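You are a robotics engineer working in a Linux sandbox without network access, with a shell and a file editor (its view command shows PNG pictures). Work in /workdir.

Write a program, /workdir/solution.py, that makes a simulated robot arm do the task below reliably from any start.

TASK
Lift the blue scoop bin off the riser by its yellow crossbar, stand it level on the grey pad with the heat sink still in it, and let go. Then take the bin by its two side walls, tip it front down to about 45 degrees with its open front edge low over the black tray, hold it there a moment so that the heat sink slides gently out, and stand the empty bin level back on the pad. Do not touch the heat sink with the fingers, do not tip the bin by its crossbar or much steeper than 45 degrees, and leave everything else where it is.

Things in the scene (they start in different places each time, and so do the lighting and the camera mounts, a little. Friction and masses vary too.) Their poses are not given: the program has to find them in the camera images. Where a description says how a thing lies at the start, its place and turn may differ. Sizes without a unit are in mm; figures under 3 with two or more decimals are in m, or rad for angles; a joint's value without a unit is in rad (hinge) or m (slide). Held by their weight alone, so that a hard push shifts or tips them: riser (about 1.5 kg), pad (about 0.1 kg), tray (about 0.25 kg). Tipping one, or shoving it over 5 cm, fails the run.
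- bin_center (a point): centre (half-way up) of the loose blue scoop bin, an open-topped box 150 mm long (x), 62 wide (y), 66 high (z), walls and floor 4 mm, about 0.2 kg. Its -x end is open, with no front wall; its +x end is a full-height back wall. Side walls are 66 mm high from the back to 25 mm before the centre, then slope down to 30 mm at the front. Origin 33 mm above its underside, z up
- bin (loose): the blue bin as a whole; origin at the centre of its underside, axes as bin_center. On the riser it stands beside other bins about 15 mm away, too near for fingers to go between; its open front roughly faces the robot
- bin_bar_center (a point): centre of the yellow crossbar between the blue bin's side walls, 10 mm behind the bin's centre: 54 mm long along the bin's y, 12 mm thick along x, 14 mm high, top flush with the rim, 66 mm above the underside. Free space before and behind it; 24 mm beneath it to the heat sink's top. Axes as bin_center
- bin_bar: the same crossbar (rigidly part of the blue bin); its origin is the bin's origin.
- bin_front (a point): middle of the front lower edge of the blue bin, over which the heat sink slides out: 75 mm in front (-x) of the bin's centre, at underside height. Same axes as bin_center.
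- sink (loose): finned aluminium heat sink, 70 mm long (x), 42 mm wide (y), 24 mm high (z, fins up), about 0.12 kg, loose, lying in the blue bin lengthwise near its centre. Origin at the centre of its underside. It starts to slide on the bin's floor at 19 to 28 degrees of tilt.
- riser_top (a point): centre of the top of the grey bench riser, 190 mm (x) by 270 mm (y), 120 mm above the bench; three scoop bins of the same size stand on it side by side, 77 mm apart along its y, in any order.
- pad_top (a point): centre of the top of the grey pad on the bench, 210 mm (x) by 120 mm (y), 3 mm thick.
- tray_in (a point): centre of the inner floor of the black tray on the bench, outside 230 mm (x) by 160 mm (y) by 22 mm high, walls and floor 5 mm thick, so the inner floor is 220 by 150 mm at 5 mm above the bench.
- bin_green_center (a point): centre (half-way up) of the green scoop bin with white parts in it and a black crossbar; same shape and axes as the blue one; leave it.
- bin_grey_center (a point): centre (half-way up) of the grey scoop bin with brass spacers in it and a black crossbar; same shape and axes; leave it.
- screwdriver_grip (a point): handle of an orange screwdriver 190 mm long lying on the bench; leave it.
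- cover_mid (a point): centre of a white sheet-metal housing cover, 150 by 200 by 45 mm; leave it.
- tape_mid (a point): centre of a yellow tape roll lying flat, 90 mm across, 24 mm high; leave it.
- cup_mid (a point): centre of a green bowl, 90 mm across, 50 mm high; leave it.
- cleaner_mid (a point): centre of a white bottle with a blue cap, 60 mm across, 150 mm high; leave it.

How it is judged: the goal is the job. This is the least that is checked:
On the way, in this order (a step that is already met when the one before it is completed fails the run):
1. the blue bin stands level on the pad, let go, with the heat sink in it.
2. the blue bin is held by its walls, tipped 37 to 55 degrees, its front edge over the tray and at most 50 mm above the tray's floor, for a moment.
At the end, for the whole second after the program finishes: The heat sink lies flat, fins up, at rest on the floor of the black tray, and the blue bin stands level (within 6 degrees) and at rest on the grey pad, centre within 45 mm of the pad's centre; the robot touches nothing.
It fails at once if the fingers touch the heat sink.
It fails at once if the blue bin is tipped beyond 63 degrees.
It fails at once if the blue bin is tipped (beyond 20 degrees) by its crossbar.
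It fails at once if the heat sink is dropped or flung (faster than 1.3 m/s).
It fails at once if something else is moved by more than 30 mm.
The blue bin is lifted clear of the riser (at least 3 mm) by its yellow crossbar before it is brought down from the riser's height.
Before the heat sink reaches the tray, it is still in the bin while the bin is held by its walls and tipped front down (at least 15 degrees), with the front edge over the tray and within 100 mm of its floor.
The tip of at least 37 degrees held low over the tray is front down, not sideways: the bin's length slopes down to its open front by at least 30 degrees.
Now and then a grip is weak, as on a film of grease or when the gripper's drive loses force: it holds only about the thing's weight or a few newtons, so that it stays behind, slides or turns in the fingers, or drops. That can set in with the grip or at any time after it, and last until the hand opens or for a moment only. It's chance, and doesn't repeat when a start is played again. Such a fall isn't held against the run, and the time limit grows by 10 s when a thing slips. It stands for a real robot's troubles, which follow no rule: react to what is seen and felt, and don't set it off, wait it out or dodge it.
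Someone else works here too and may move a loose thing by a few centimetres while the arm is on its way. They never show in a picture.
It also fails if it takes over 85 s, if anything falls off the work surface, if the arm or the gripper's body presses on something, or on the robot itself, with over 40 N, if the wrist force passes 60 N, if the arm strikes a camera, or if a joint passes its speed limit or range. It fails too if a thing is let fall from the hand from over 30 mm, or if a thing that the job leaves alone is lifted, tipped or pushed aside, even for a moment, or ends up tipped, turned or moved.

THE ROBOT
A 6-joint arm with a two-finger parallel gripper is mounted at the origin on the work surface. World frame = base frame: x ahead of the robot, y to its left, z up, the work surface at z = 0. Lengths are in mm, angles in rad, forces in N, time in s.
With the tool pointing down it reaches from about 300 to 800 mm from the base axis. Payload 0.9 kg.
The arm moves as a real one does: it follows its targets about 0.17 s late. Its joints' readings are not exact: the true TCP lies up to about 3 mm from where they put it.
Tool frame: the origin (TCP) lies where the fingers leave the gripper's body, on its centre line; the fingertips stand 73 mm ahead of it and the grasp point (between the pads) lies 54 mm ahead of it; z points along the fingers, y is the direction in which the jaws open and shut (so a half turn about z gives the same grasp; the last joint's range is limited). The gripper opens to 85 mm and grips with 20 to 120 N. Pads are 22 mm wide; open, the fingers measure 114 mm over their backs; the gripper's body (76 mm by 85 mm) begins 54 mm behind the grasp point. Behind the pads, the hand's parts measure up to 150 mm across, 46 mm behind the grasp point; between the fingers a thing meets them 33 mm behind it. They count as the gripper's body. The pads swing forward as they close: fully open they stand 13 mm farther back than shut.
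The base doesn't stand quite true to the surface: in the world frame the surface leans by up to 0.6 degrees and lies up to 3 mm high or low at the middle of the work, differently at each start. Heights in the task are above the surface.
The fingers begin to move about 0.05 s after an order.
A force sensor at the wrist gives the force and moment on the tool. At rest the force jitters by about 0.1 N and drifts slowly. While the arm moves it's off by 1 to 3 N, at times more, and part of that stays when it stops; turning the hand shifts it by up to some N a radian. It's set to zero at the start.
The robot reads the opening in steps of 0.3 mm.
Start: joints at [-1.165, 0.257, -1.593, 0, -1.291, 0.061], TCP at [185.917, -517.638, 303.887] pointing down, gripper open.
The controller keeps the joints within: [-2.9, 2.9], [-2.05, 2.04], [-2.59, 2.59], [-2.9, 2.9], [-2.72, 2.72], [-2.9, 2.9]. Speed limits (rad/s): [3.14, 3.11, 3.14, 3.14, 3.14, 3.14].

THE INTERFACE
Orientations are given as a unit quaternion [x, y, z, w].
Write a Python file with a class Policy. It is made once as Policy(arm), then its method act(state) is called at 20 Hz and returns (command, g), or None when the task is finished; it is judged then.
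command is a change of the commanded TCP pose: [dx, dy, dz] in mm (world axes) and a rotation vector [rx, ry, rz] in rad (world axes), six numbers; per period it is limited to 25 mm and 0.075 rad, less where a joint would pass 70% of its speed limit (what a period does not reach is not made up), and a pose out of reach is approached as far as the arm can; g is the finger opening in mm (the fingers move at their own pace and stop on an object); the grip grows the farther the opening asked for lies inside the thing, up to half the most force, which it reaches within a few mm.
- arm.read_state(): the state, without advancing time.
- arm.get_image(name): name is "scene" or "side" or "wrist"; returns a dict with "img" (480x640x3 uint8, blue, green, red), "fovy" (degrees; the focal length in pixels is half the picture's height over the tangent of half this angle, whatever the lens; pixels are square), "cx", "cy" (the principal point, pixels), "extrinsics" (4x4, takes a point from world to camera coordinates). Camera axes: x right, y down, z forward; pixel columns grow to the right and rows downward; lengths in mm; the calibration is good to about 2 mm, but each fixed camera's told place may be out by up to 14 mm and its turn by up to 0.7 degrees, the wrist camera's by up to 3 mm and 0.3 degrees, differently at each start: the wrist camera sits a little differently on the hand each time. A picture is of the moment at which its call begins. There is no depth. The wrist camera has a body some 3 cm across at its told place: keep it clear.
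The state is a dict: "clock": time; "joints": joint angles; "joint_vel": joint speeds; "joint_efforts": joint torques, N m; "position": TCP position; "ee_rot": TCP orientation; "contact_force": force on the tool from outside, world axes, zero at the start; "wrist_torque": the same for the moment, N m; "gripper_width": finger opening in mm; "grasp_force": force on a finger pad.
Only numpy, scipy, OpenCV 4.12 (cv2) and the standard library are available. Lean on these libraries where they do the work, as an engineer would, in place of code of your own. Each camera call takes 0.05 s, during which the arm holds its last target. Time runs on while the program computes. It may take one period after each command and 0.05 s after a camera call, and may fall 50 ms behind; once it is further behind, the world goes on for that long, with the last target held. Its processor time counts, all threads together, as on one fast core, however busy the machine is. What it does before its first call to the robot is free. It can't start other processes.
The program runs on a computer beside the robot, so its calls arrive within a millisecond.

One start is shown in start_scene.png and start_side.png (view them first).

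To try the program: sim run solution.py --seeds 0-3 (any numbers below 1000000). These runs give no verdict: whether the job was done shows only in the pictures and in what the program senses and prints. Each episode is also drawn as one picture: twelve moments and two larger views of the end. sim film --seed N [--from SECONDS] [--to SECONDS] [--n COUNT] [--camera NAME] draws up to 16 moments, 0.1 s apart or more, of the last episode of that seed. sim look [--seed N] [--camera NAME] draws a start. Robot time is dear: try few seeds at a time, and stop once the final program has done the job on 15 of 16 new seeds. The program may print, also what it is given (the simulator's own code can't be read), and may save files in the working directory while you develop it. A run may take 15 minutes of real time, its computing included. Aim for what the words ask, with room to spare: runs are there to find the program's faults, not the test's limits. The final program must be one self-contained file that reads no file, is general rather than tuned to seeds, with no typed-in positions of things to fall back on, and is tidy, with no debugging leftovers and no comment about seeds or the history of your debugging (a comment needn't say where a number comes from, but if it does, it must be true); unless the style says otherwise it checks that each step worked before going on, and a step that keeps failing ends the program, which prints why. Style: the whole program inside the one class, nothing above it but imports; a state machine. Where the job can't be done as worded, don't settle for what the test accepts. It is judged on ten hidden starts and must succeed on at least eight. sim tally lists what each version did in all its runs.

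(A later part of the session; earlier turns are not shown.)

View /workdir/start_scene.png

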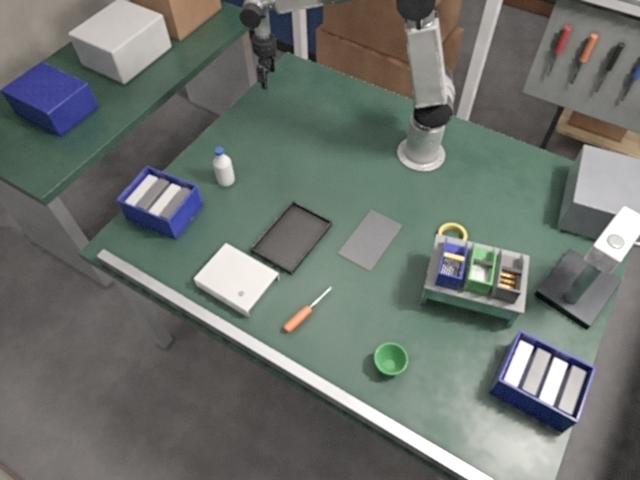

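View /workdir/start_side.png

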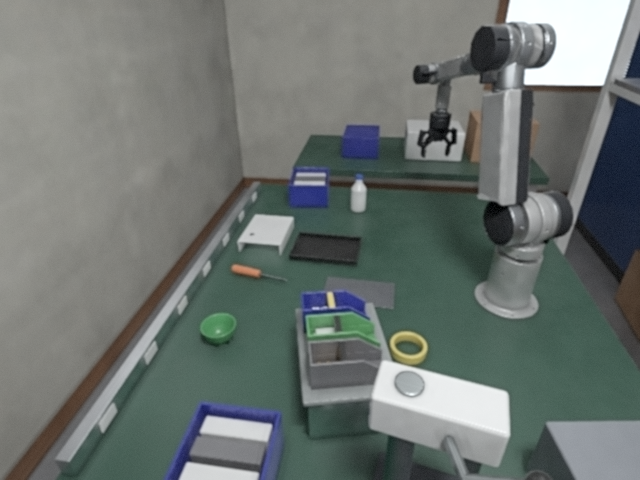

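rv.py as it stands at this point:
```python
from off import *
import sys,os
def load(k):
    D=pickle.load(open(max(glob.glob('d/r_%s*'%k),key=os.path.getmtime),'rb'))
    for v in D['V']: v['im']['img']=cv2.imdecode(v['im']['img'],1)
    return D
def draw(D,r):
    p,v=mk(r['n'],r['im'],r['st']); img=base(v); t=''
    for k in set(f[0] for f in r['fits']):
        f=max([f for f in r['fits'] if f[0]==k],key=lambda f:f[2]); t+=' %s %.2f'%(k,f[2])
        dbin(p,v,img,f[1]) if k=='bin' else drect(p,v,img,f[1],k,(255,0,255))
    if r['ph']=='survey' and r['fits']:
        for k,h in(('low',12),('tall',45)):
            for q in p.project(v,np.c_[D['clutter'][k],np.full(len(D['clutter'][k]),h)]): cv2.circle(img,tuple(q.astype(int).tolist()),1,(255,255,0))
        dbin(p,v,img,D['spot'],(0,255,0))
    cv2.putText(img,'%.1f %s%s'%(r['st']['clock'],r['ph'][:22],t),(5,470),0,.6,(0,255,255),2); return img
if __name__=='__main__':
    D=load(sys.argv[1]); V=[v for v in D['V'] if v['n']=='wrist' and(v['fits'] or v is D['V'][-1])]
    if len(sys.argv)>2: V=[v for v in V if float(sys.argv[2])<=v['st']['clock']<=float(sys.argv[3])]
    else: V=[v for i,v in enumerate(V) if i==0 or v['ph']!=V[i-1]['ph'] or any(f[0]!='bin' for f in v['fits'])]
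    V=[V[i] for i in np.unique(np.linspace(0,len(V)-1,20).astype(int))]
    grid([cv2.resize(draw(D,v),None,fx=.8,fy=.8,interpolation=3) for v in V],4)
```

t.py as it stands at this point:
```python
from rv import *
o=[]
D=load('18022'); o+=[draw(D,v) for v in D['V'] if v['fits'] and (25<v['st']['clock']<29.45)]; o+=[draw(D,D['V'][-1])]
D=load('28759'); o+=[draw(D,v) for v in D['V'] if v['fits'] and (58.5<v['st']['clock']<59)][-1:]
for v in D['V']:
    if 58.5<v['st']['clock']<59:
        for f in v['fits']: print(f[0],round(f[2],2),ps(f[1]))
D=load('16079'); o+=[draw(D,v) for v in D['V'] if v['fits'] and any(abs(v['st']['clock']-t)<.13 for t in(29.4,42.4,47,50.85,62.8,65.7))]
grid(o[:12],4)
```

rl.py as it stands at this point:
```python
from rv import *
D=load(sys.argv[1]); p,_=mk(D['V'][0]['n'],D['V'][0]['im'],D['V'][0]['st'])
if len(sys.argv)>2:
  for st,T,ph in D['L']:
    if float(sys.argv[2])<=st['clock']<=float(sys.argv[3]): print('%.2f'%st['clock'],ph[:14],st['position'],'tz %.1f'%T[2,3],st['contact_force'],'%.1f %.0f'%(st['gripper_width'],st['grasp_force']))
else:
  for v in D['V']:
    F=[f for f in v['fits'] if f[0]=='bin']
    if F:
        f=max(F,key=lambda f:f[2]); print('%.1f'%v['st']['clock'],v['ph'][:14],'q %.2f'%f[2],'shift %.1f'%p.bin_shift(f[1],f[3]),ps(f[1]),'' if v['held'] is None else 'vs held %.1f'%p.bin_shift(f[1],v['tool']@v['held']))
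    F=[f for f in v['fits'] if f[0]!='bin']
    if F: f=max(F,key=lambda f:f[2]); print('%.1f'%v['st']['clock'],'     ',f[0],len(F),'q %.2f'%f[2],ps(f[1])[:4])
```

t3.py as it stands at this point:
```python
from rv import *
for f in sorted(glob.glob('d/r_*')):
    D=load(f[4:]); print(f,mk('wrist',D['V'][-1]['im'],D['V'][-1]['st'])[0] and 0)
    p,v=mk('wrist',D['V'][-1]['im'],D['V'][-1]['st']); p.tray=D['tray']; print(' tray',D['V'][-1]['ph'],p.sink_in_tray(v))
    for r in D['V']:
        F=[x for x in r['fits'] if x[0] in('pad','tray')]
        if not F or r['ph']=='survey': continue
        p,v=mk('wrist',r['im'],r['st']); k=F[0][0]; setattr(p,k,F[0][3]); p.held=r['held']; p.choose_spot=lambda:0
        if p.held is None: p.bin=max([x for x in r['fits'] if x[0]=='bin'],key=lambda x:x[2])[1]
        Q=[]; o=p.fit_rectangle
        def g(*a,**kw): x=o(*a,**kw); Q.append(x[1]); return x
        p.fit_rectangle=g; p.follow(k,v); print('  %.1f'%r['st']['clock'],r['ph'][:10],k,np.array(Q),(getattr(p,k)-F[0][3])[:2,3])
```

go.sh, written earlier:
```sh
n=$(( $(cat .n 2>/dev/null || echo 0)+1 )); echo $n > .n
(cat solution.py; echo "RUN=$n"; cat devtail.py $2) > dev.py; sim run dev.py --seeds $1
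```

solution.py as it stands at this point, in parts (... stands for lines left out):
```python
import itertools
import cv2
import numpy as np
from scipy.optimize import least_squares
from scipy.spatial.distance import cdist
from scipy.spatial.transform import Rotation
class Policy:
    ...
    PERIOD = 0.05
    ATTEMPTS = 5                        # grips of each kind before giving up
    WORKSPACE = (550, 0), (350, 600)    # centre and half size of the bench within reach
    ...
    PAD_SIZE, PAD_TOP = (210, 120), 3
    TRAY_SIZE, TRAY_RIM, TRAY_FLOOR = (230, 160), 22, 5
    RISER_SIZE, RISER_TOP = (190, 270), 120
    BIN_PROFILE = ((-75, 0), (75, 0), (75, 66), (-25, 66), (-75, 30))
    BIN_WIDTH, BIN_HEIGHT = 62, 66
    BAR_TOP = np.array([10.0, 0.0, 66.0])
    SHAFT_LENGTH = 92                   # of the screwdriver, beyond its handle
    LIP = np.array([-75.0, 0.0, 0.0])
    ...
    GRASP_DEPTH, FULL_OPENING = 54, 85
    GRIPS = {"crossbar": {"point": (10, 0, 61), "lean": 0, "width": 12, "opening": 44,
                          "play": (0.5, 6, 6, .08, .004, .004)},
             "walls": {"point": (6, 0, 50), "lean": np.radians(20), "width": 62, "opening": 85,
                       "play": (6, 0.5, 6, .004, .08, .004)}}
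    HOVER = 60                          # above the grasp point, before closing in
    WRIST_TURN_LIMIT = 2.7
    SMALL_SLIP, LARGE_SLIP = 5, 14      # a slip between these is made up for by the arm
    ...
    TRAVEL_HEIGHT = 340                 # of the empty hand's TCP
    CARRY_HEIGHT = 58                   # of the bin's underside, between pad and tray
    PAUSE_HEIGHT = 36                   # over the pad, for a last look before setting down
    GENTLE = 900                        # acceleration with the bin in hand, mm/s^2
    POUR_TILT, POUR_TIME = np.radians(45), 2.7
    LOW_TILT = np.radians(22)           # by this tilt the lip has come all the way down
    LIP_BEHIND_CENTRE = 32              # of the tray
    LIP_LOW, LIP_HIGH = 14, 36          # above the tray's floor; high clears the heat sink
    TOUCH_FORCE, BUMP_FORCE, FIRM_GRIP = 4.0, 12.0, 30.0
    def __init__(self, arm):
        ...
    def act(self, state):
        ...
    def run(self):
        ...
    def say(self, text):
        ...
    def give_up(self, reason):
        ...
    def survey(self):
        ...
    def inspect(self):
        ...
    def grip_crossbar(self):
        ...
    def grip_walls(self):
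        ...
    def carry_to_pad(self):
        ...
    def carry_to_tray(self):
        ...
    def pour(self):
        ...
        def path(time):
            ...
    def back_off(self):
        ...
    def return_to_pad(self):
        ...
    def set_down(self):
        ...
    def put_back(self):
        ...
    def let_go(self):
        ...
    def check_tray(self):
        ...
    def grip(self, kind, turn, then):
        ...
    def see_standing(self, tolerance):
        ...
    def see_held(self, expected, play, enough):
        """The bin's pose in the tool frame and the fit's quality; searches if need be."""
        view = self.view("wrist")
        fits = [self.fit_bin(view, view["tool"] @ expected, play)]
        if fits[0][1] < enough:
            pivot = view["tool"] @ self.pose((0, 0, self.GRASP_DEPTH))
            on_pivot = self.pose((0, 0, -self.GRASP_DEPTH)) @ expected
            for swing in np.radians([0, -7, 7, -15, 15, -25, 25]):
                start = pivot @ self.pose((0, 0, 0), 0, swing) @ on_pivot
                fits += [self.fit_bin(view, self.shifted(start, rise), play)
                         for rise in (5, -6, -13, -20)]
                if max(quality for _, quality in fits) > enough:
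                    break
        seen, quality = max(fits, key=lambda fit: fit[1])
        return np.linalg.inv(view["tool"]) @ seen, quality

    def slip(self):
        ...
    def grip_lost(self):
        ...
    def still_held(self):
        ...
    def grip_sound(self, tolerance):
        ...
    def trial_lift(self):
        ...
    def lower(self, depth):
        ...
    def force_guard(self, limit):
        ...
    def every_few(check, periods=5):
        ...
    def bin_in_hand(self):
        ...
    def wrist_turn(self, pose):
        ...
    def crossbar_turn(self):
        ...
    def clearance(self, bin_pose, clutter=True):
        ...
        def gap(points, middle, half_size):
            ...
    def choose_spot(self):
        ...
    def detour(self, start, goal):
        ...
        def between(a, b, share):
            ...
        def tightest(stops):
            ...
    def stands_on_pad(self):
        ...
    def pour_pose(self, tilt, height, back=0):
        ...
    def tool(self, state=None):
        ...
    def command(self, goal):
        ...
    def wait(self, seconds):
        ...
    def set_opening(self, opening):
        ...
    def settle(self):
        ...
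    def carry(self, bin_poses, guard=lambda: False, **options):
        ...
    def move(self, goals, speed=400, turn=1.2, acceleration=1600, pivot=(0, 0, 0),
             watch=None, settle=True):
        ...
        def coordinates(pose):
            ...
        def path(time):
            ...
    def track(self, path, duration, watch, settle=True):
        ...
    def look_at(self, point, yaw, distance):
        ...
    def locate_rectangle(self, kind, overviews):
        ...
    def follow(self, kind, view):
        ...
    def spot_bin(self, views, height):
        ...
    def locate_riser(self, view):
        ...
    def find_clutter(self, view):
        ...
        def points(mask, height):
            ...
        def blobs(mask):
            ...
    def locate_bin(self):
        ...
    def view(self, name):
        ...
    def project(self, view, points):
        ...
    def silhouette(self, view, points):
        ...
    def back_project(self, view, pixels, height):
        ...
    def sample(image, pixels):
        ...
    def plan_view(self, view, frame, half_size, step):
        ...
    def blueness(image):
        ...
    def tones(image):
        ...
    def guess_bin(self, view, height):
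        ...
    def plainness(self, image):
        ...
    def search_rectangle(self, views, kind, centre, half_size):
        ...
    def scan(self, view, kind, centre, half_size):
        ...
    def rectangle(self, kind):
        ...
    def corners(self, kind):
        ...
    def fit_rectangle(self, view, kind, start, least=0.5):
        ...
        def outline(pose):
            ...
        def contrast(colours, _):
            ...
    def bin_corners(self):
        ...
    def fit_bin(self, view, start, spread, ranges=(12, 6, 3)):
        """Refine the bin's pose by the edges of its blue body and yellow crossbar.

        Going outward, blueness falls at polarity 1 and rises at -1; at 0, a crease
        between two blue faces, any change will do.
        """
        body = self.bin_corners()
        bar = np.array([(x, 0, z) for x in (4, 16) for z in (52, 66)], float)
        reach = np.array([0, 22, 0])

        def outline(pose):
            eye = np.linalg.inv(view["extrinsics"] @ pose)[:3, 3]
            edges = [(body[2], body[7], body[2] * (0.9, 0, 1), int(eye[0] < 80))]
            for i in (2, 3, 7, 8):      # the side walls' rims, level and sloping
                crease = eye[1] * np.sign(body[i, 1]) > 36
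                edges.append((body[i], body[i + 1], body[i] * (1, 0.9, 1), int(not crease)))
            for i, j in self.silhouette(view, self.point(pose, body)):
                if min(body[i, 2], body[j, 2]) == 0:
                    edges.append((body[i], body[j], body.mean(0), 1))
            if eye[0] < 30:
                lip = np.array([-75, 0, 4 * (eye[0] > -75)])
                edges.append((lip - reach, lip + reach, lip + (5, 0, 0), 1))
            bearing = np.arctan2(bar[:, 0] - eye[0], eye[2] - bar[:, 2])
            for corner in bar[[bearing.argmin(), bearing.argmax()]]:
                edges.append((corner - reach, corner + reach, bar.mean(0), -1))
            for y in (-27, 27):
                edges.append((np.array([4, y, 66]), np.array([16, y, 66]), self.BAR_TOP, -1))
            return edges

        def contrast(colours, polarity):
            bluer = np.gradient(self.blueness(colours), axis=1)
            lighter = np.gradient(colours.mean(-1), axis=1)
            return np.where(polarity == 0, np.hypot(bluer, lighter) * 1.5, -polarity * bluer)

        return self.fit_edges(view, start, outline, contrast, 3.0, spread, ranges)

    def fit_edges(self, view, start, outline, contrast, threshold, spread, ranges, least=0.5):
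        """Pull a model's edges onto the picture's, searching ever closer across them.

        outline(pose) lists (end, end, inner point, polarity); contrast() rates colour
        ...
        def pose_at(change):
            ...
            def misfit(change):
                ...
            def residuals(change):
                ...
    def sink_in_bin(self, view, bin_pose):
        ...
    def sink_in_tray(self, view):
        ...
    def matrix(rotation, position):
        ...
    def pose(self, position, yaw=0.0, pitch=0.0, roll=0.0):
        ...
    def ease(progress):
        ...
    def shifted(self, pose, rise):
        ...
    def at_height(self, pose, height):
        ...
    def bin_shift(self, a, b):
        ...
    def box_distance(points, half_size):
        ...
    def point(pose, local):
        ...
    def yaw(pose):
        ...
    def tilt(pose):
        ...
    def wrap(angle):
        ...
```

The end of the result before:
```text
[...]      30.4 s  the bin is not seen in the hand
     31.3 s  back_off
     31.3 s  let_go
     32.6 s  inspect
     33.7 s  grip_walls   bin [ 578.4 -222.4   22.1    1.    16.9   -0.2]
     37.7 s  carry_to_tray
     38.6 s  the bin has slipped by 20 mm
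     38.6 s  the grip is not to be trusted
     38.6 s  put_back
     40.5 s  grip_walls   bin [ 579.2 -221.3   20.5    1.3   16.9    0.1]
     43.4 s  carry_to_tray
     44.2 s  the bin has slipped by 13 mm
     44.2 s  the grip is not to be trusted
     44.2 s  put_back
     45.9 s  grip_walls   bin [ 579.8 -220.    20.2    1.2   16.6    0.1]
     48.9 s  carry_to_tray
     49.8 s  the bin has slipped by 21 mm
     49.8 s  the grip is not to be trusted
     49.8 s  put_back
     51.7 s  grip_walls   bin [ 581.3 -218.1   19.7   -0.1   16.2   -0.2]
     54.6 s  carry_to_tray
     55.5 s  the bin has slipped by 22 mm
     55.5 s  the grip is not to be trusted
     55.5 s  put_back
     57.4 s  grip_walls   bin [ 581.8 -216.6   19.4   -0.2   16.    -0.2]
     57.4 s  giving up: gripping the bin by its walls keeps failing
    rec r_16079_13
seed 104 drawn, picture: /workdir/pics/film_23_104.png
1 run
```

```bash
cd /workdir; cat > t.py <<'E'
from rv import *
o=[]
D=load('99390'); o+=[draw(D,D['V'][-1])]
D=load('16079'); o+=[draw(D,v) for v in D['V'] if v['fits'] and 33<v['st']['clock']<44.5][::2]
grid(o[:12],4)
for v in D['V']:
    if 37.5<v['st']['clock']<38.7:
        print(v['st']['clock'])
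        for f in v['fits']: print('  ',f[0],round(f[2],2),ps(f[1]))
E
python3 t.py; python3 rl.py 16079 37 38.7 | awk 'NR%2'
```

View /workdir/m.png

```text
37.75
   bin 0.44 [ 578.56 -219.83   19.85    1.34   16.48    0.03]
   bin 0.38 [ 579.2  -220.42   20.11    1.12   14.53    0.05]
   bin 0.15 [ 581.43 -222.27   13.99    1.31   16.82    0.12]
   bin 0.2 [ 578.35 -219.59    5.97    1.32   18.      0.11]
   bin 0.13 [ 579.44 -218.39   -0.15    1.3    15.81    0.1 ]
   bin 0.24 [ 575.74 -218.79   22.45    1.33   21.14    0.09]
   bin 0.16 [ 575.89 -220.94   16.51    1.37   23.76    0.15]
   bin 0.12 [ 573.93 -219.36    9.4     1.32   22.14    0.11]
   bin 0.09 [ 574.67 -217.54    2.39    1.35   22.88    0.13]
   bin 0.26 [ 586.97 -219.5    15.87    1.31    5.7     0.1 ]
   bin 0.27 [ 581.91 -219.29   13.07    1.13   12.12   -0.  ]
   bin 0.11 [ 585.52 -221.78    6.76    1.24   11.08    0.08]
   bin 0.1 [ 583.91 -219.33   -1.33    1.29   10.94    0.12]
   bin 0.48 [ 554.56 -219.2    33.45    1.26   39.67    0.05]
   bin 0.14 [ 568.22 -220.03   21.06    1.29   30.2     0.09]
   bin 0.1 [ 568.53 -218.46   13.38    1.37   31.34    0.14]
   bin 0.0 [ 567.91 -221.19    6.08    1.33   31.89    0.13]
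   bin 0.07 [ 590.72 -219.63   21.59    1.27    2.68    0.07]
   bin 0.05 [ 589.93 -219.59   12.83    1.33    3.83    0.14]
   bin 0.21 [ 588.42 -219.2     4.44    1.22    4.1     0.05]
   bin 0.2 [ 592.06 -219.95   -6.53    1.21   -0.28    0.03]
   bin 0.34 [ 554.61 -219.29   38.64    1.35   44.69    0.12]
   bin 0.0 [ 561.57 -221.34   26.15    1.36   41.89    0.14]
   bin 0.0 [ 561.57 -221.34   19.15    1.36   41.89    0.14]
   bin 0.0 [ 561.57 -221.34   12.15    1.36   41.89    0.14]
   bin 0.13 [ 597.23 -219.51   21.1     1.27   -6.7     0.12]
   bin 0.27 [ 594.96 -219.51   14.82    1.27   -1.53    0.07]
   bin 0.0 [ 600.52 -220.45    2.02    1.25   -8.11    0.11]
   bin 0.04 [ 600.27 -219.1    -5.24    1.26   -7.9     0.12]
38.6167
   bin 0.37 [ 551.27 -218.75   46.82    1.28   43.13    0.09]
   bin 0.0 [ 553.66 -218.77   49.14    1.29   39.76    0.13]
   bin 0.13 [ 556.9  -218.61   38.83    1.22   39.16    0.06]
   bin 0.18 [ 557.91 -218.72   36.75    1.3    38.08    0.13]
   bin 0.0 [ 553.66 -218.77   24.14    1.29   39.76    0.13]
   bin 0.0 [ 550.11 -218.86   54.84    1.32   46.76    0.14]
   bin 0.0 [ 550.11 -218.86   43.84    1.32   46.76    0.14]
   bin 0.0 [ 550.11 -218.86   36.84    1.32   46.76    0.14]
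   bin 0.0 [ 550.11 -218.86   29.84    1.32   46.76    0.14]
   bin 0.26 [ 553.71 -219.04   43.87    1.04   32.51    0.02]
   bin 0.16 [ 561.94 -218.74   35.04    1.33   33.25    0.2 ]
   bin 0.18 [ 562.25 -218.45   27.87    1.33   30.98    0.13]
   bin 0.09 [ 565.95 -218.23   24.37    1.35   31.59    0.11]
   bin 0.45 [ 555.19 -218.86   57.99    1.26   52.47    0.09]
   bin 0.0 [ 546.95 -218.95   50.84    1.35   54.76    0.15]
   bin 0.0 [ 546.95 -218.95   43.84    1.35   54.76    0.15]
   bin 0.0 [ 546.95 -218.95   36.84    1.35   54.76    0.15]
37.00 grip_walls [ 634.69 -219.43  112.07] tz 110.3 [-0.07  0.7  -0.27] 84.9 0
37.10 grip_walls [ 632.95 -219.76  109.96] tz 109.9 [-0.42  0.57  0.01] 84.9 0
37.20 grip_walls [ 632.08 -219.87  108.81] tz 109.9 [-0.15  0.3  -0.31] 84.9 0
37.30 grip_walls [ 631.83 -219.91  108.42] tz 109.9 [-0.17  0.35 -0.32] 84.9 0
37.40 grip_walls [ 631.76 -219.91  108.3 ] tz 108.4 [-0.16  0.42 -0.15] 79.5 0
37.50 grip_walls [ 631.72 -219.91  108.25] tz 108.4 [-0.24  0.4  -0.26] 65.9 0
37.60 grip_walls [ 631.82 -219.92  108.55] tz 108.4 [ 0.28  0.53 -0.52] 61.3 65
37.70 grip_walls [ 631.82 -219.93  108.55] tz 108.4 [ 0.29  0.46 -0.51] 61.3 65
38.12 carry_to_tray [ 631.8  -219.93  108.52] tz 111.4 [0.88 0.35 0.8 ] 61.3 65
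38.22 carry_to_tray [ 631.84 -219.93  109.07] tz 117.0 [-0.39  0.28 -2.61] 61.3 65
38.32 carry_to_tray [ 631.75 -219.87  112.46] tz 120.4 [ 0.    0.63 -2.64] 61.3 65
38.42 carry_to_tray [ 631.33 -219.71  116.93] tz 120.4 [-0.31  0.5  -1.84] 61.3 65
38.52 carry_to_tray [ 631.15 -219.63  118.9 ] tz 120.4 [-0.35  0.61 -2.01] 61.3 65
```

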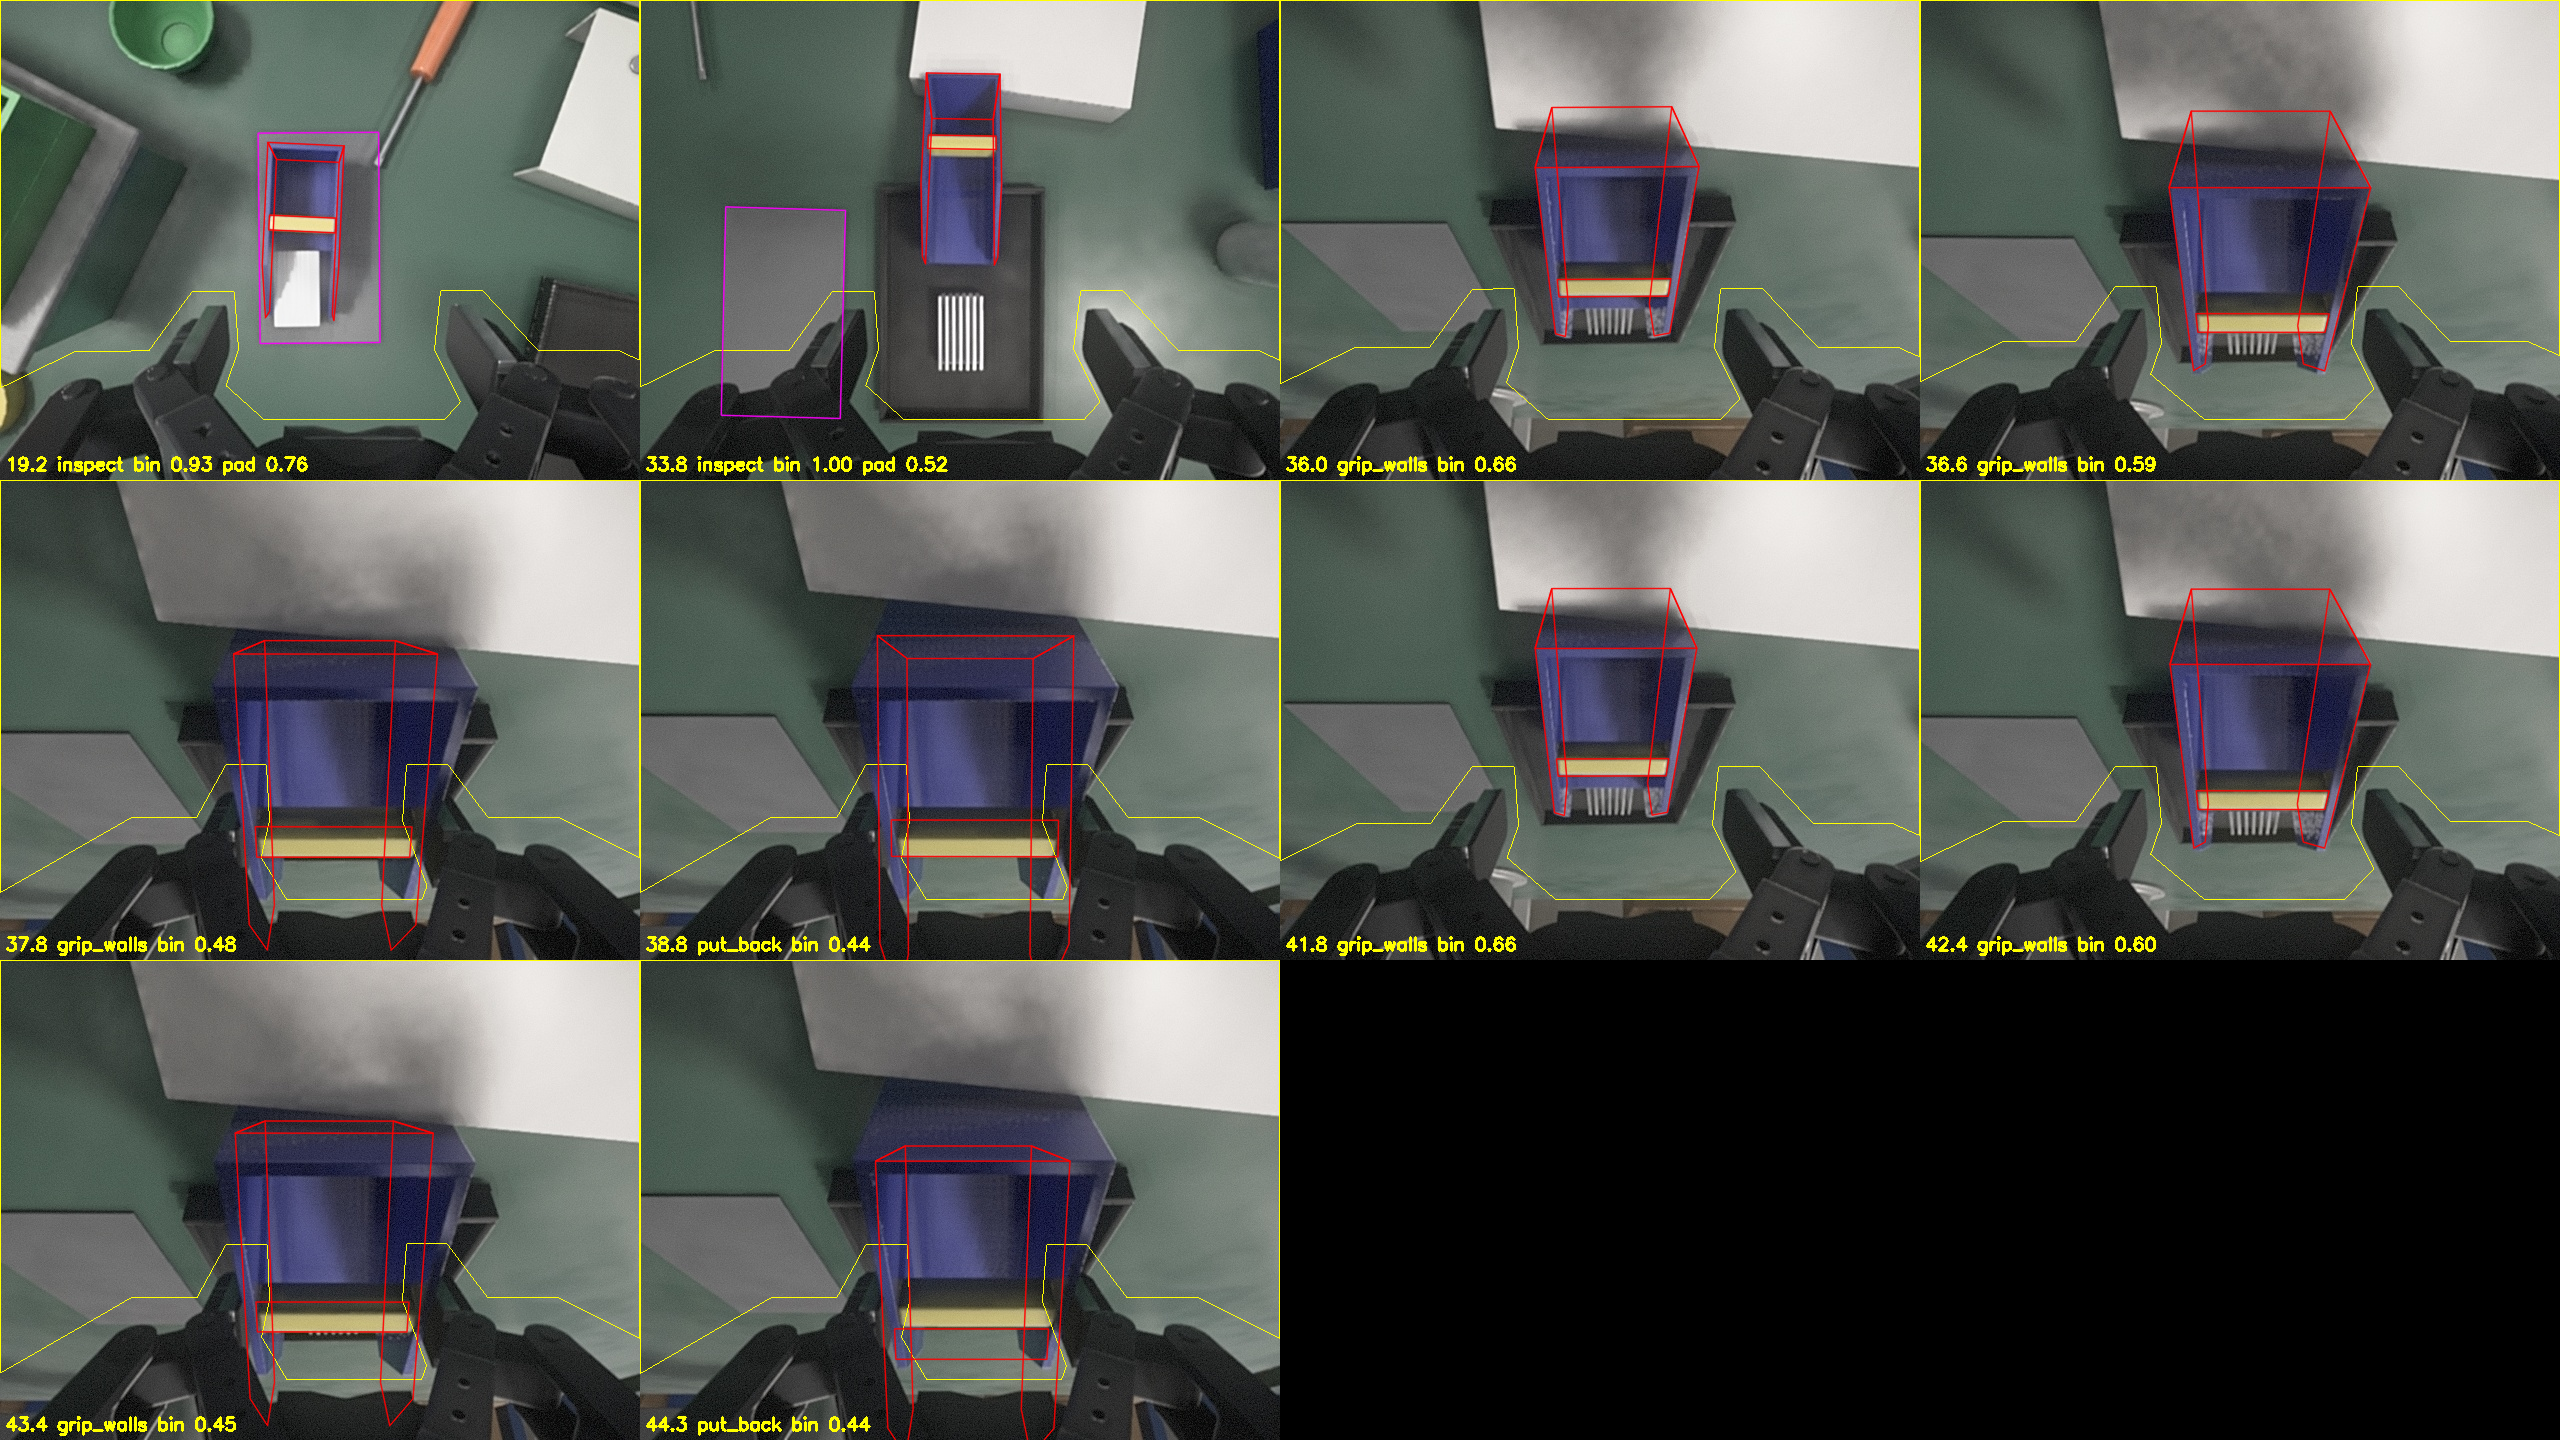

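```bash
cd /workdir; cat > e.py <<'E'
exec(open('ed1.py').read())
between('        fits = [self.fit_bin(view, view["tool"] @ expected, play)]','        return np.linalg.inv(view["tool"]) @ seen, quality','''        unmoved = view["tool"] @ expected

        def merit(fit):                 # the farther the bin seems to have gone, the more doubt
            return fit[1] - 0.008 * self.bin_shift(fit[0], unmoved)

        best = self.fit_bin(view, unmoved, play)
        pivot = view["tool"] @ self.pose((0, 0, self.GRASP_DEPTH))
        for swing in np.radians([0, -7, 7, -15, 15, -25, 25]):
            if best[1] > enough:
                break
            start = pivot @ self.pose((0, 0, 0), 0, swing) @ np.linalg.inv(pivot) @ unmoved
            fits = [self.fit_bin(view, self.shifted(start, rise), play) for rise in (5, -6, -13, -20)]
            best = max(best, *fits, key=merit)
        seen, quality = best
''')
rep('''            fits = [self.fit_bin(view, self.shifted(start, rise), play) for rise in (5, -6, -13, -20)]
''','''            fits = [self.fit_bin(view, self.shifted(start, dz), play) for dz in (5, -6, -13, -20)]
''')
rep("contrast, 3.0, spread","contrast, 2.2, spread")
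open('solution.py','w').write(s)
E
python3 e.py
cat > t3.py <<'E'
from rv import *
D=load('16079'); p,_=mk('wrist',D['V'][3]['im'],D['V'][3]['st']); p.held=None
for r in D['V']:
    if r['held'] is None:
        p.held=None
        if not(r['ph'].startswith('grip') and r['st']['grasp_force']>5): continue
    if not any(x[0]=='bin' for x in r['fits']) or 28.4<r['st']['clock']<30.2: continue
    p.arm.im,p.arm.st=r['im'],r['st']; p.now=r['st']; p.grip_kind='walls' if r['st']['gripper_width']>40 else 'crossbar'
    if p.held is None:
        g=p.GRIPS[p.grip_kind]; grasp=p.pose(g['point'],0 if p.grip_kind=='walls' else -np.pi/2,g['lean'],np.pi)@p.pose((0,0,-54))
        p.held,q=p.see_held(np.linalg.inv(grasp),np.maximum(g['play'],(6,6,6,0,0,0)),.65); p.held_quality=np.clip(q,.5,.8); p.held_at_first=p.held; p.fallen=False; print('grip %.2f %.1f'%(q,p.bin_shift(p.held,np.linalg.inv(grasp))))
    else: print('  %.1f'%r['st']['clock'],p.slip())
E
python3 t3.py; awk 'length>100' solution.py; bash go.sh 104 inj_c.py
```

```text
grip 0.70 2.2
  11.4 0.0
  14.9 0.0
grip 0.82 1.9
  25.3 0.0
  27.1 0.0
  28.4 0.0
 30.5 s  the bin is not seen in the hand
  30.5 inf
grip 0.46 1.8
  38.6 0.0
  38.8 0.0
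grip 0.45 2.7
 44.2 s  the bin has slipped by 3 mm
  44.2 3.455873897268475
  44.3 3.455873897268475
grip 0.48 2.6
  49.8 0.0
  50.0 0.0
grip 0.47 2.6
  55.5 0.0
  55.7 0.0
seed 104: ran (58.89 s, 2.34 s of it while the program computed)
  peaks (forces smoothed over 0.04 s; joint_speed as a share of its limit): {'wrist_N': 24.13, 'joint_speed': 0.58}
  printed:
      0.1 s  survey
      5.0 s  inspect
       pad [448.2 -45.6   3.8   0.5  -0.    0. ] spot [-0. -0. -0.  0.  0.  0.] clear 57
      7.6 s  grip_crossbar   bin [441.2 429.8 123.6  26.2  -0.    0. ]
     10.8 s  carry_to_pad
     14.9 s  set_down
     17.2 s  let_go
     18.6 s  inspect
     21.2 s  grip_walls   bin [446.4 -46.5   4.5   0.4   0.    0. ]
     24.6 s  carry_to_tray
     28.5 s  pour
       INJECT 30.2333 [ 556.5 -224.3  147.4]
       INJECT 30.2833 [ 553.9 -224.3  148. ]
       INJECT 30.3833 [ 548.7 -224.7  150.8]
       INJECT 30.4333 [ 546.8 -225.   152.2]
       INJECT 30.4833 [ 545.  -225.   152.9]
       INJECT 30.5333 [ 542.7 -225.   153.3]
     30.6 s  the bin is not seen in the hand
     31.4 s  back_off
     31.4 s  let_go
     32.7 s  inspect
     33.8 s  grip_walls   bin [ 554.4 -224.5   21.2    2.8   -8.5   -0.3]
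     37.3 s  carry_to_tray
     40.7 s  pour
     45.2 s  back_off
     48.1 s  return_to_pad
     50.1 s  set_down
     52.4 s  let_go
     53.9 s  inspect
     55.4 s  check_tray   bin [448.7 -45.6   4.5   0.4  -0.    0. ]
     57.5 s  done: the heat sink lies in the tray, the bin stands on the pad
    rec r_16079_14
seed 104 drawn, picture: /workdir/pics/film_24_104.png
1 run
```

```bash
cd /workdir; cat > val.sh <<'E'
sim run solution.py --seeds $1 | tee -a val.log | grep -vE '^ +[0-9.]+ s  (survey|inspect|carry_to_pad|set_down|let_go|carry_to_tray|back_off|return_to_pad|check_tray)$|printed:'
E
cat > ends.py <<'E'
import cv2,glob,os,sys,numpy as np
L=[]
for s in sys.argv[1:]:
    im=cv2.imread(max(glob.glob('pics/film_*_%s.png'%s),key=os.path.getmtime))[675:]; im=cv2.resize(im,None,fx=.8,fy=.8,interpolation=3); cv2.putText(im,s,(10,50),0,1,(0,255,255),2); L.append(im)
L+=[L[0]*0]*(len(L)%2); cv2.imwrite('m.png',np.vstack([np.hstack(L[i:i+2]) for i in range(0,len(L),2)]))
E
bash val.sh 200-203; bash val.sh 204-207; python3 ends.py $(seq 200 207)
```

View /workdir/m.png

```text
seed 200: ran (51.95 s, 1.8 s of it while the program computed)
  peaks (forces smoothed over 0.04 s; joint_speed as a share of its limit): {'wrist_N': 18.27, 'joint_speed': 0.48}
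      7.8 s  grip_crossbar
     11.6 s  the bin has slipped by 13 mm
     11.6 s  the grip is not to be trusted
     11.6 s  put_back
     12.4 s  grip_crossbar
     15.9 s  the bin has slipped by 3 mm
     25.8 s  grip_walls
     33.4 s  pour
     50.6 s  done: the heat sink lies in the tray, the bin stands on the pad
seed 201: ran (47.29 s, 1.69 s of it while the program computed)
  peaks (forces smoothed over 0.04 s; joint_speed as a share of its limit): {'wrist_N': 23.77, 'joint_speed': 0.44}
      7.7 s  grip_crossbar
     11.6 s  the bin has slipped by 3 mm
     20.9 s  grip_walls
     28.3 s  pour
     38.1 s  the pad has been moved
     43.7 s  the pad has been moved
     45.9 s  done: the heat sink lies in the tray, the bin stands on the pad
seed 202: ran (48.53 s, 1.43 s of it while the program computed)
  peaks (forces smoothed over 0.04 s; joint_speed as a share of its limit): {'wrist_N': 17.56, 'joint_speed': 0.48}
      7.7 s  grip_crossbar
     21.6 s  grip_walls
     29.4 s  pour
     47.2 s  done: the heat sink lies in the tray, the bin stands on the pad
seed 203: ran (46.38 s, 1.62 s of it while the program computed)
  peaks (forces smoothed over 0.04 s; joint_speed as a share of its limit): {'wrist_N': 21.49, 'joint_speed': 0.54}; upsets: ['pad was moved 23 mm at 13.6 s']
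      7.5 s  grip_crossbar
     14.3 s  the pad has been moved
     20.8 s  grip_walls
     28.0 s  pour
     45.0 s  done: the heat sink lies in the tray, the bin stands on the pad
seed 200 drawn, picture: /workdir/pics/film_28_200.png
seed 201 drawn, picture: /workdir/pics/film_28_201.png
seed 202 drawn, picture: /workdir/pics/film_28_202.png
seed 203 drawn, picture: /workdir/pics/film_28_203.png
4 run
seed 204: ran (46.93 s, 1.43 s of it while the program computed)
  peaks (forces smoothed over 0.04 s; joint_speed as a share of its limit): {'wrist_N': 18.33, 'joint_speed': 0.5}
      7.1 s  grip_crossbar
     10.9 s  the bin has slipped by 3 mm
     20.6 s  grip_walls
     28.2 s  pour
     45.6 s  done: the heat sink lies in the tray, the bin stands on the pad
seed 205: ran (46.9 s, 1.95 s of it while the program computed)
  peaks (forces smoothed over 0.04 s; joint_speed as a share of its limit): {'wrist_N': 19.04, 'joint_speed': 0.44}; upsets: ['pad was moved 21 mm at 14.0 s']
      7.9 s  grip_crossbar
     14.8 s  the pad has been moved
     21.4 s  grip_walls
     28.6 s  pour
     45.5 s  done: the heat sink lies in the tray, the bin stands on the pad
seed 206: ran (45.8 s, 1.6 s of it while the program computed)
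  peaks (forces smoothed over 0.04 s; joint_speed as a share of its limit): {'wrist_N': 20.61, 'joint_speed': 0.58}; upsets: ['pad was moved 22 mm at 13.2 s']
      7.0 s  grip_crossbar
     14.0 s  the pad has been moved
     20.4 s  grip_walls
     27.6 s  pour
     44.5 s  giving up: the heat sink is not seen lying flat in the tray
seed 207: ran (46.74 s, 1.54 s of it while the program computed)
  peaks (forces smoothed over 0.04 s; joint_speed as a share of its limit): {'wrist_N': 8.65, 'joint_speed': 0.51}; upsets: ['pad was moved 16 mm at 12.7 s']
      7.0 s  grip_crossbar
     10.8 s  the bin has slipped by 4 mm
     14.2 s  the pad has been moved
     20.7 s  grip_walls
     28.1 s  pour
     45.4 s  done: the heat sink lies in the tray, the bin stands on the pad
seed 204 drawn, picture: /workdir/pics/film_32_204.png
seed 205 drawn, picture: /workdir/pics/film_32_205.png
seed 206 drawn, picture: /workdir/pics/film_32_206.png
seed 207 drawn, picture: /workdir/pics/film_32_207.png
4 run
```

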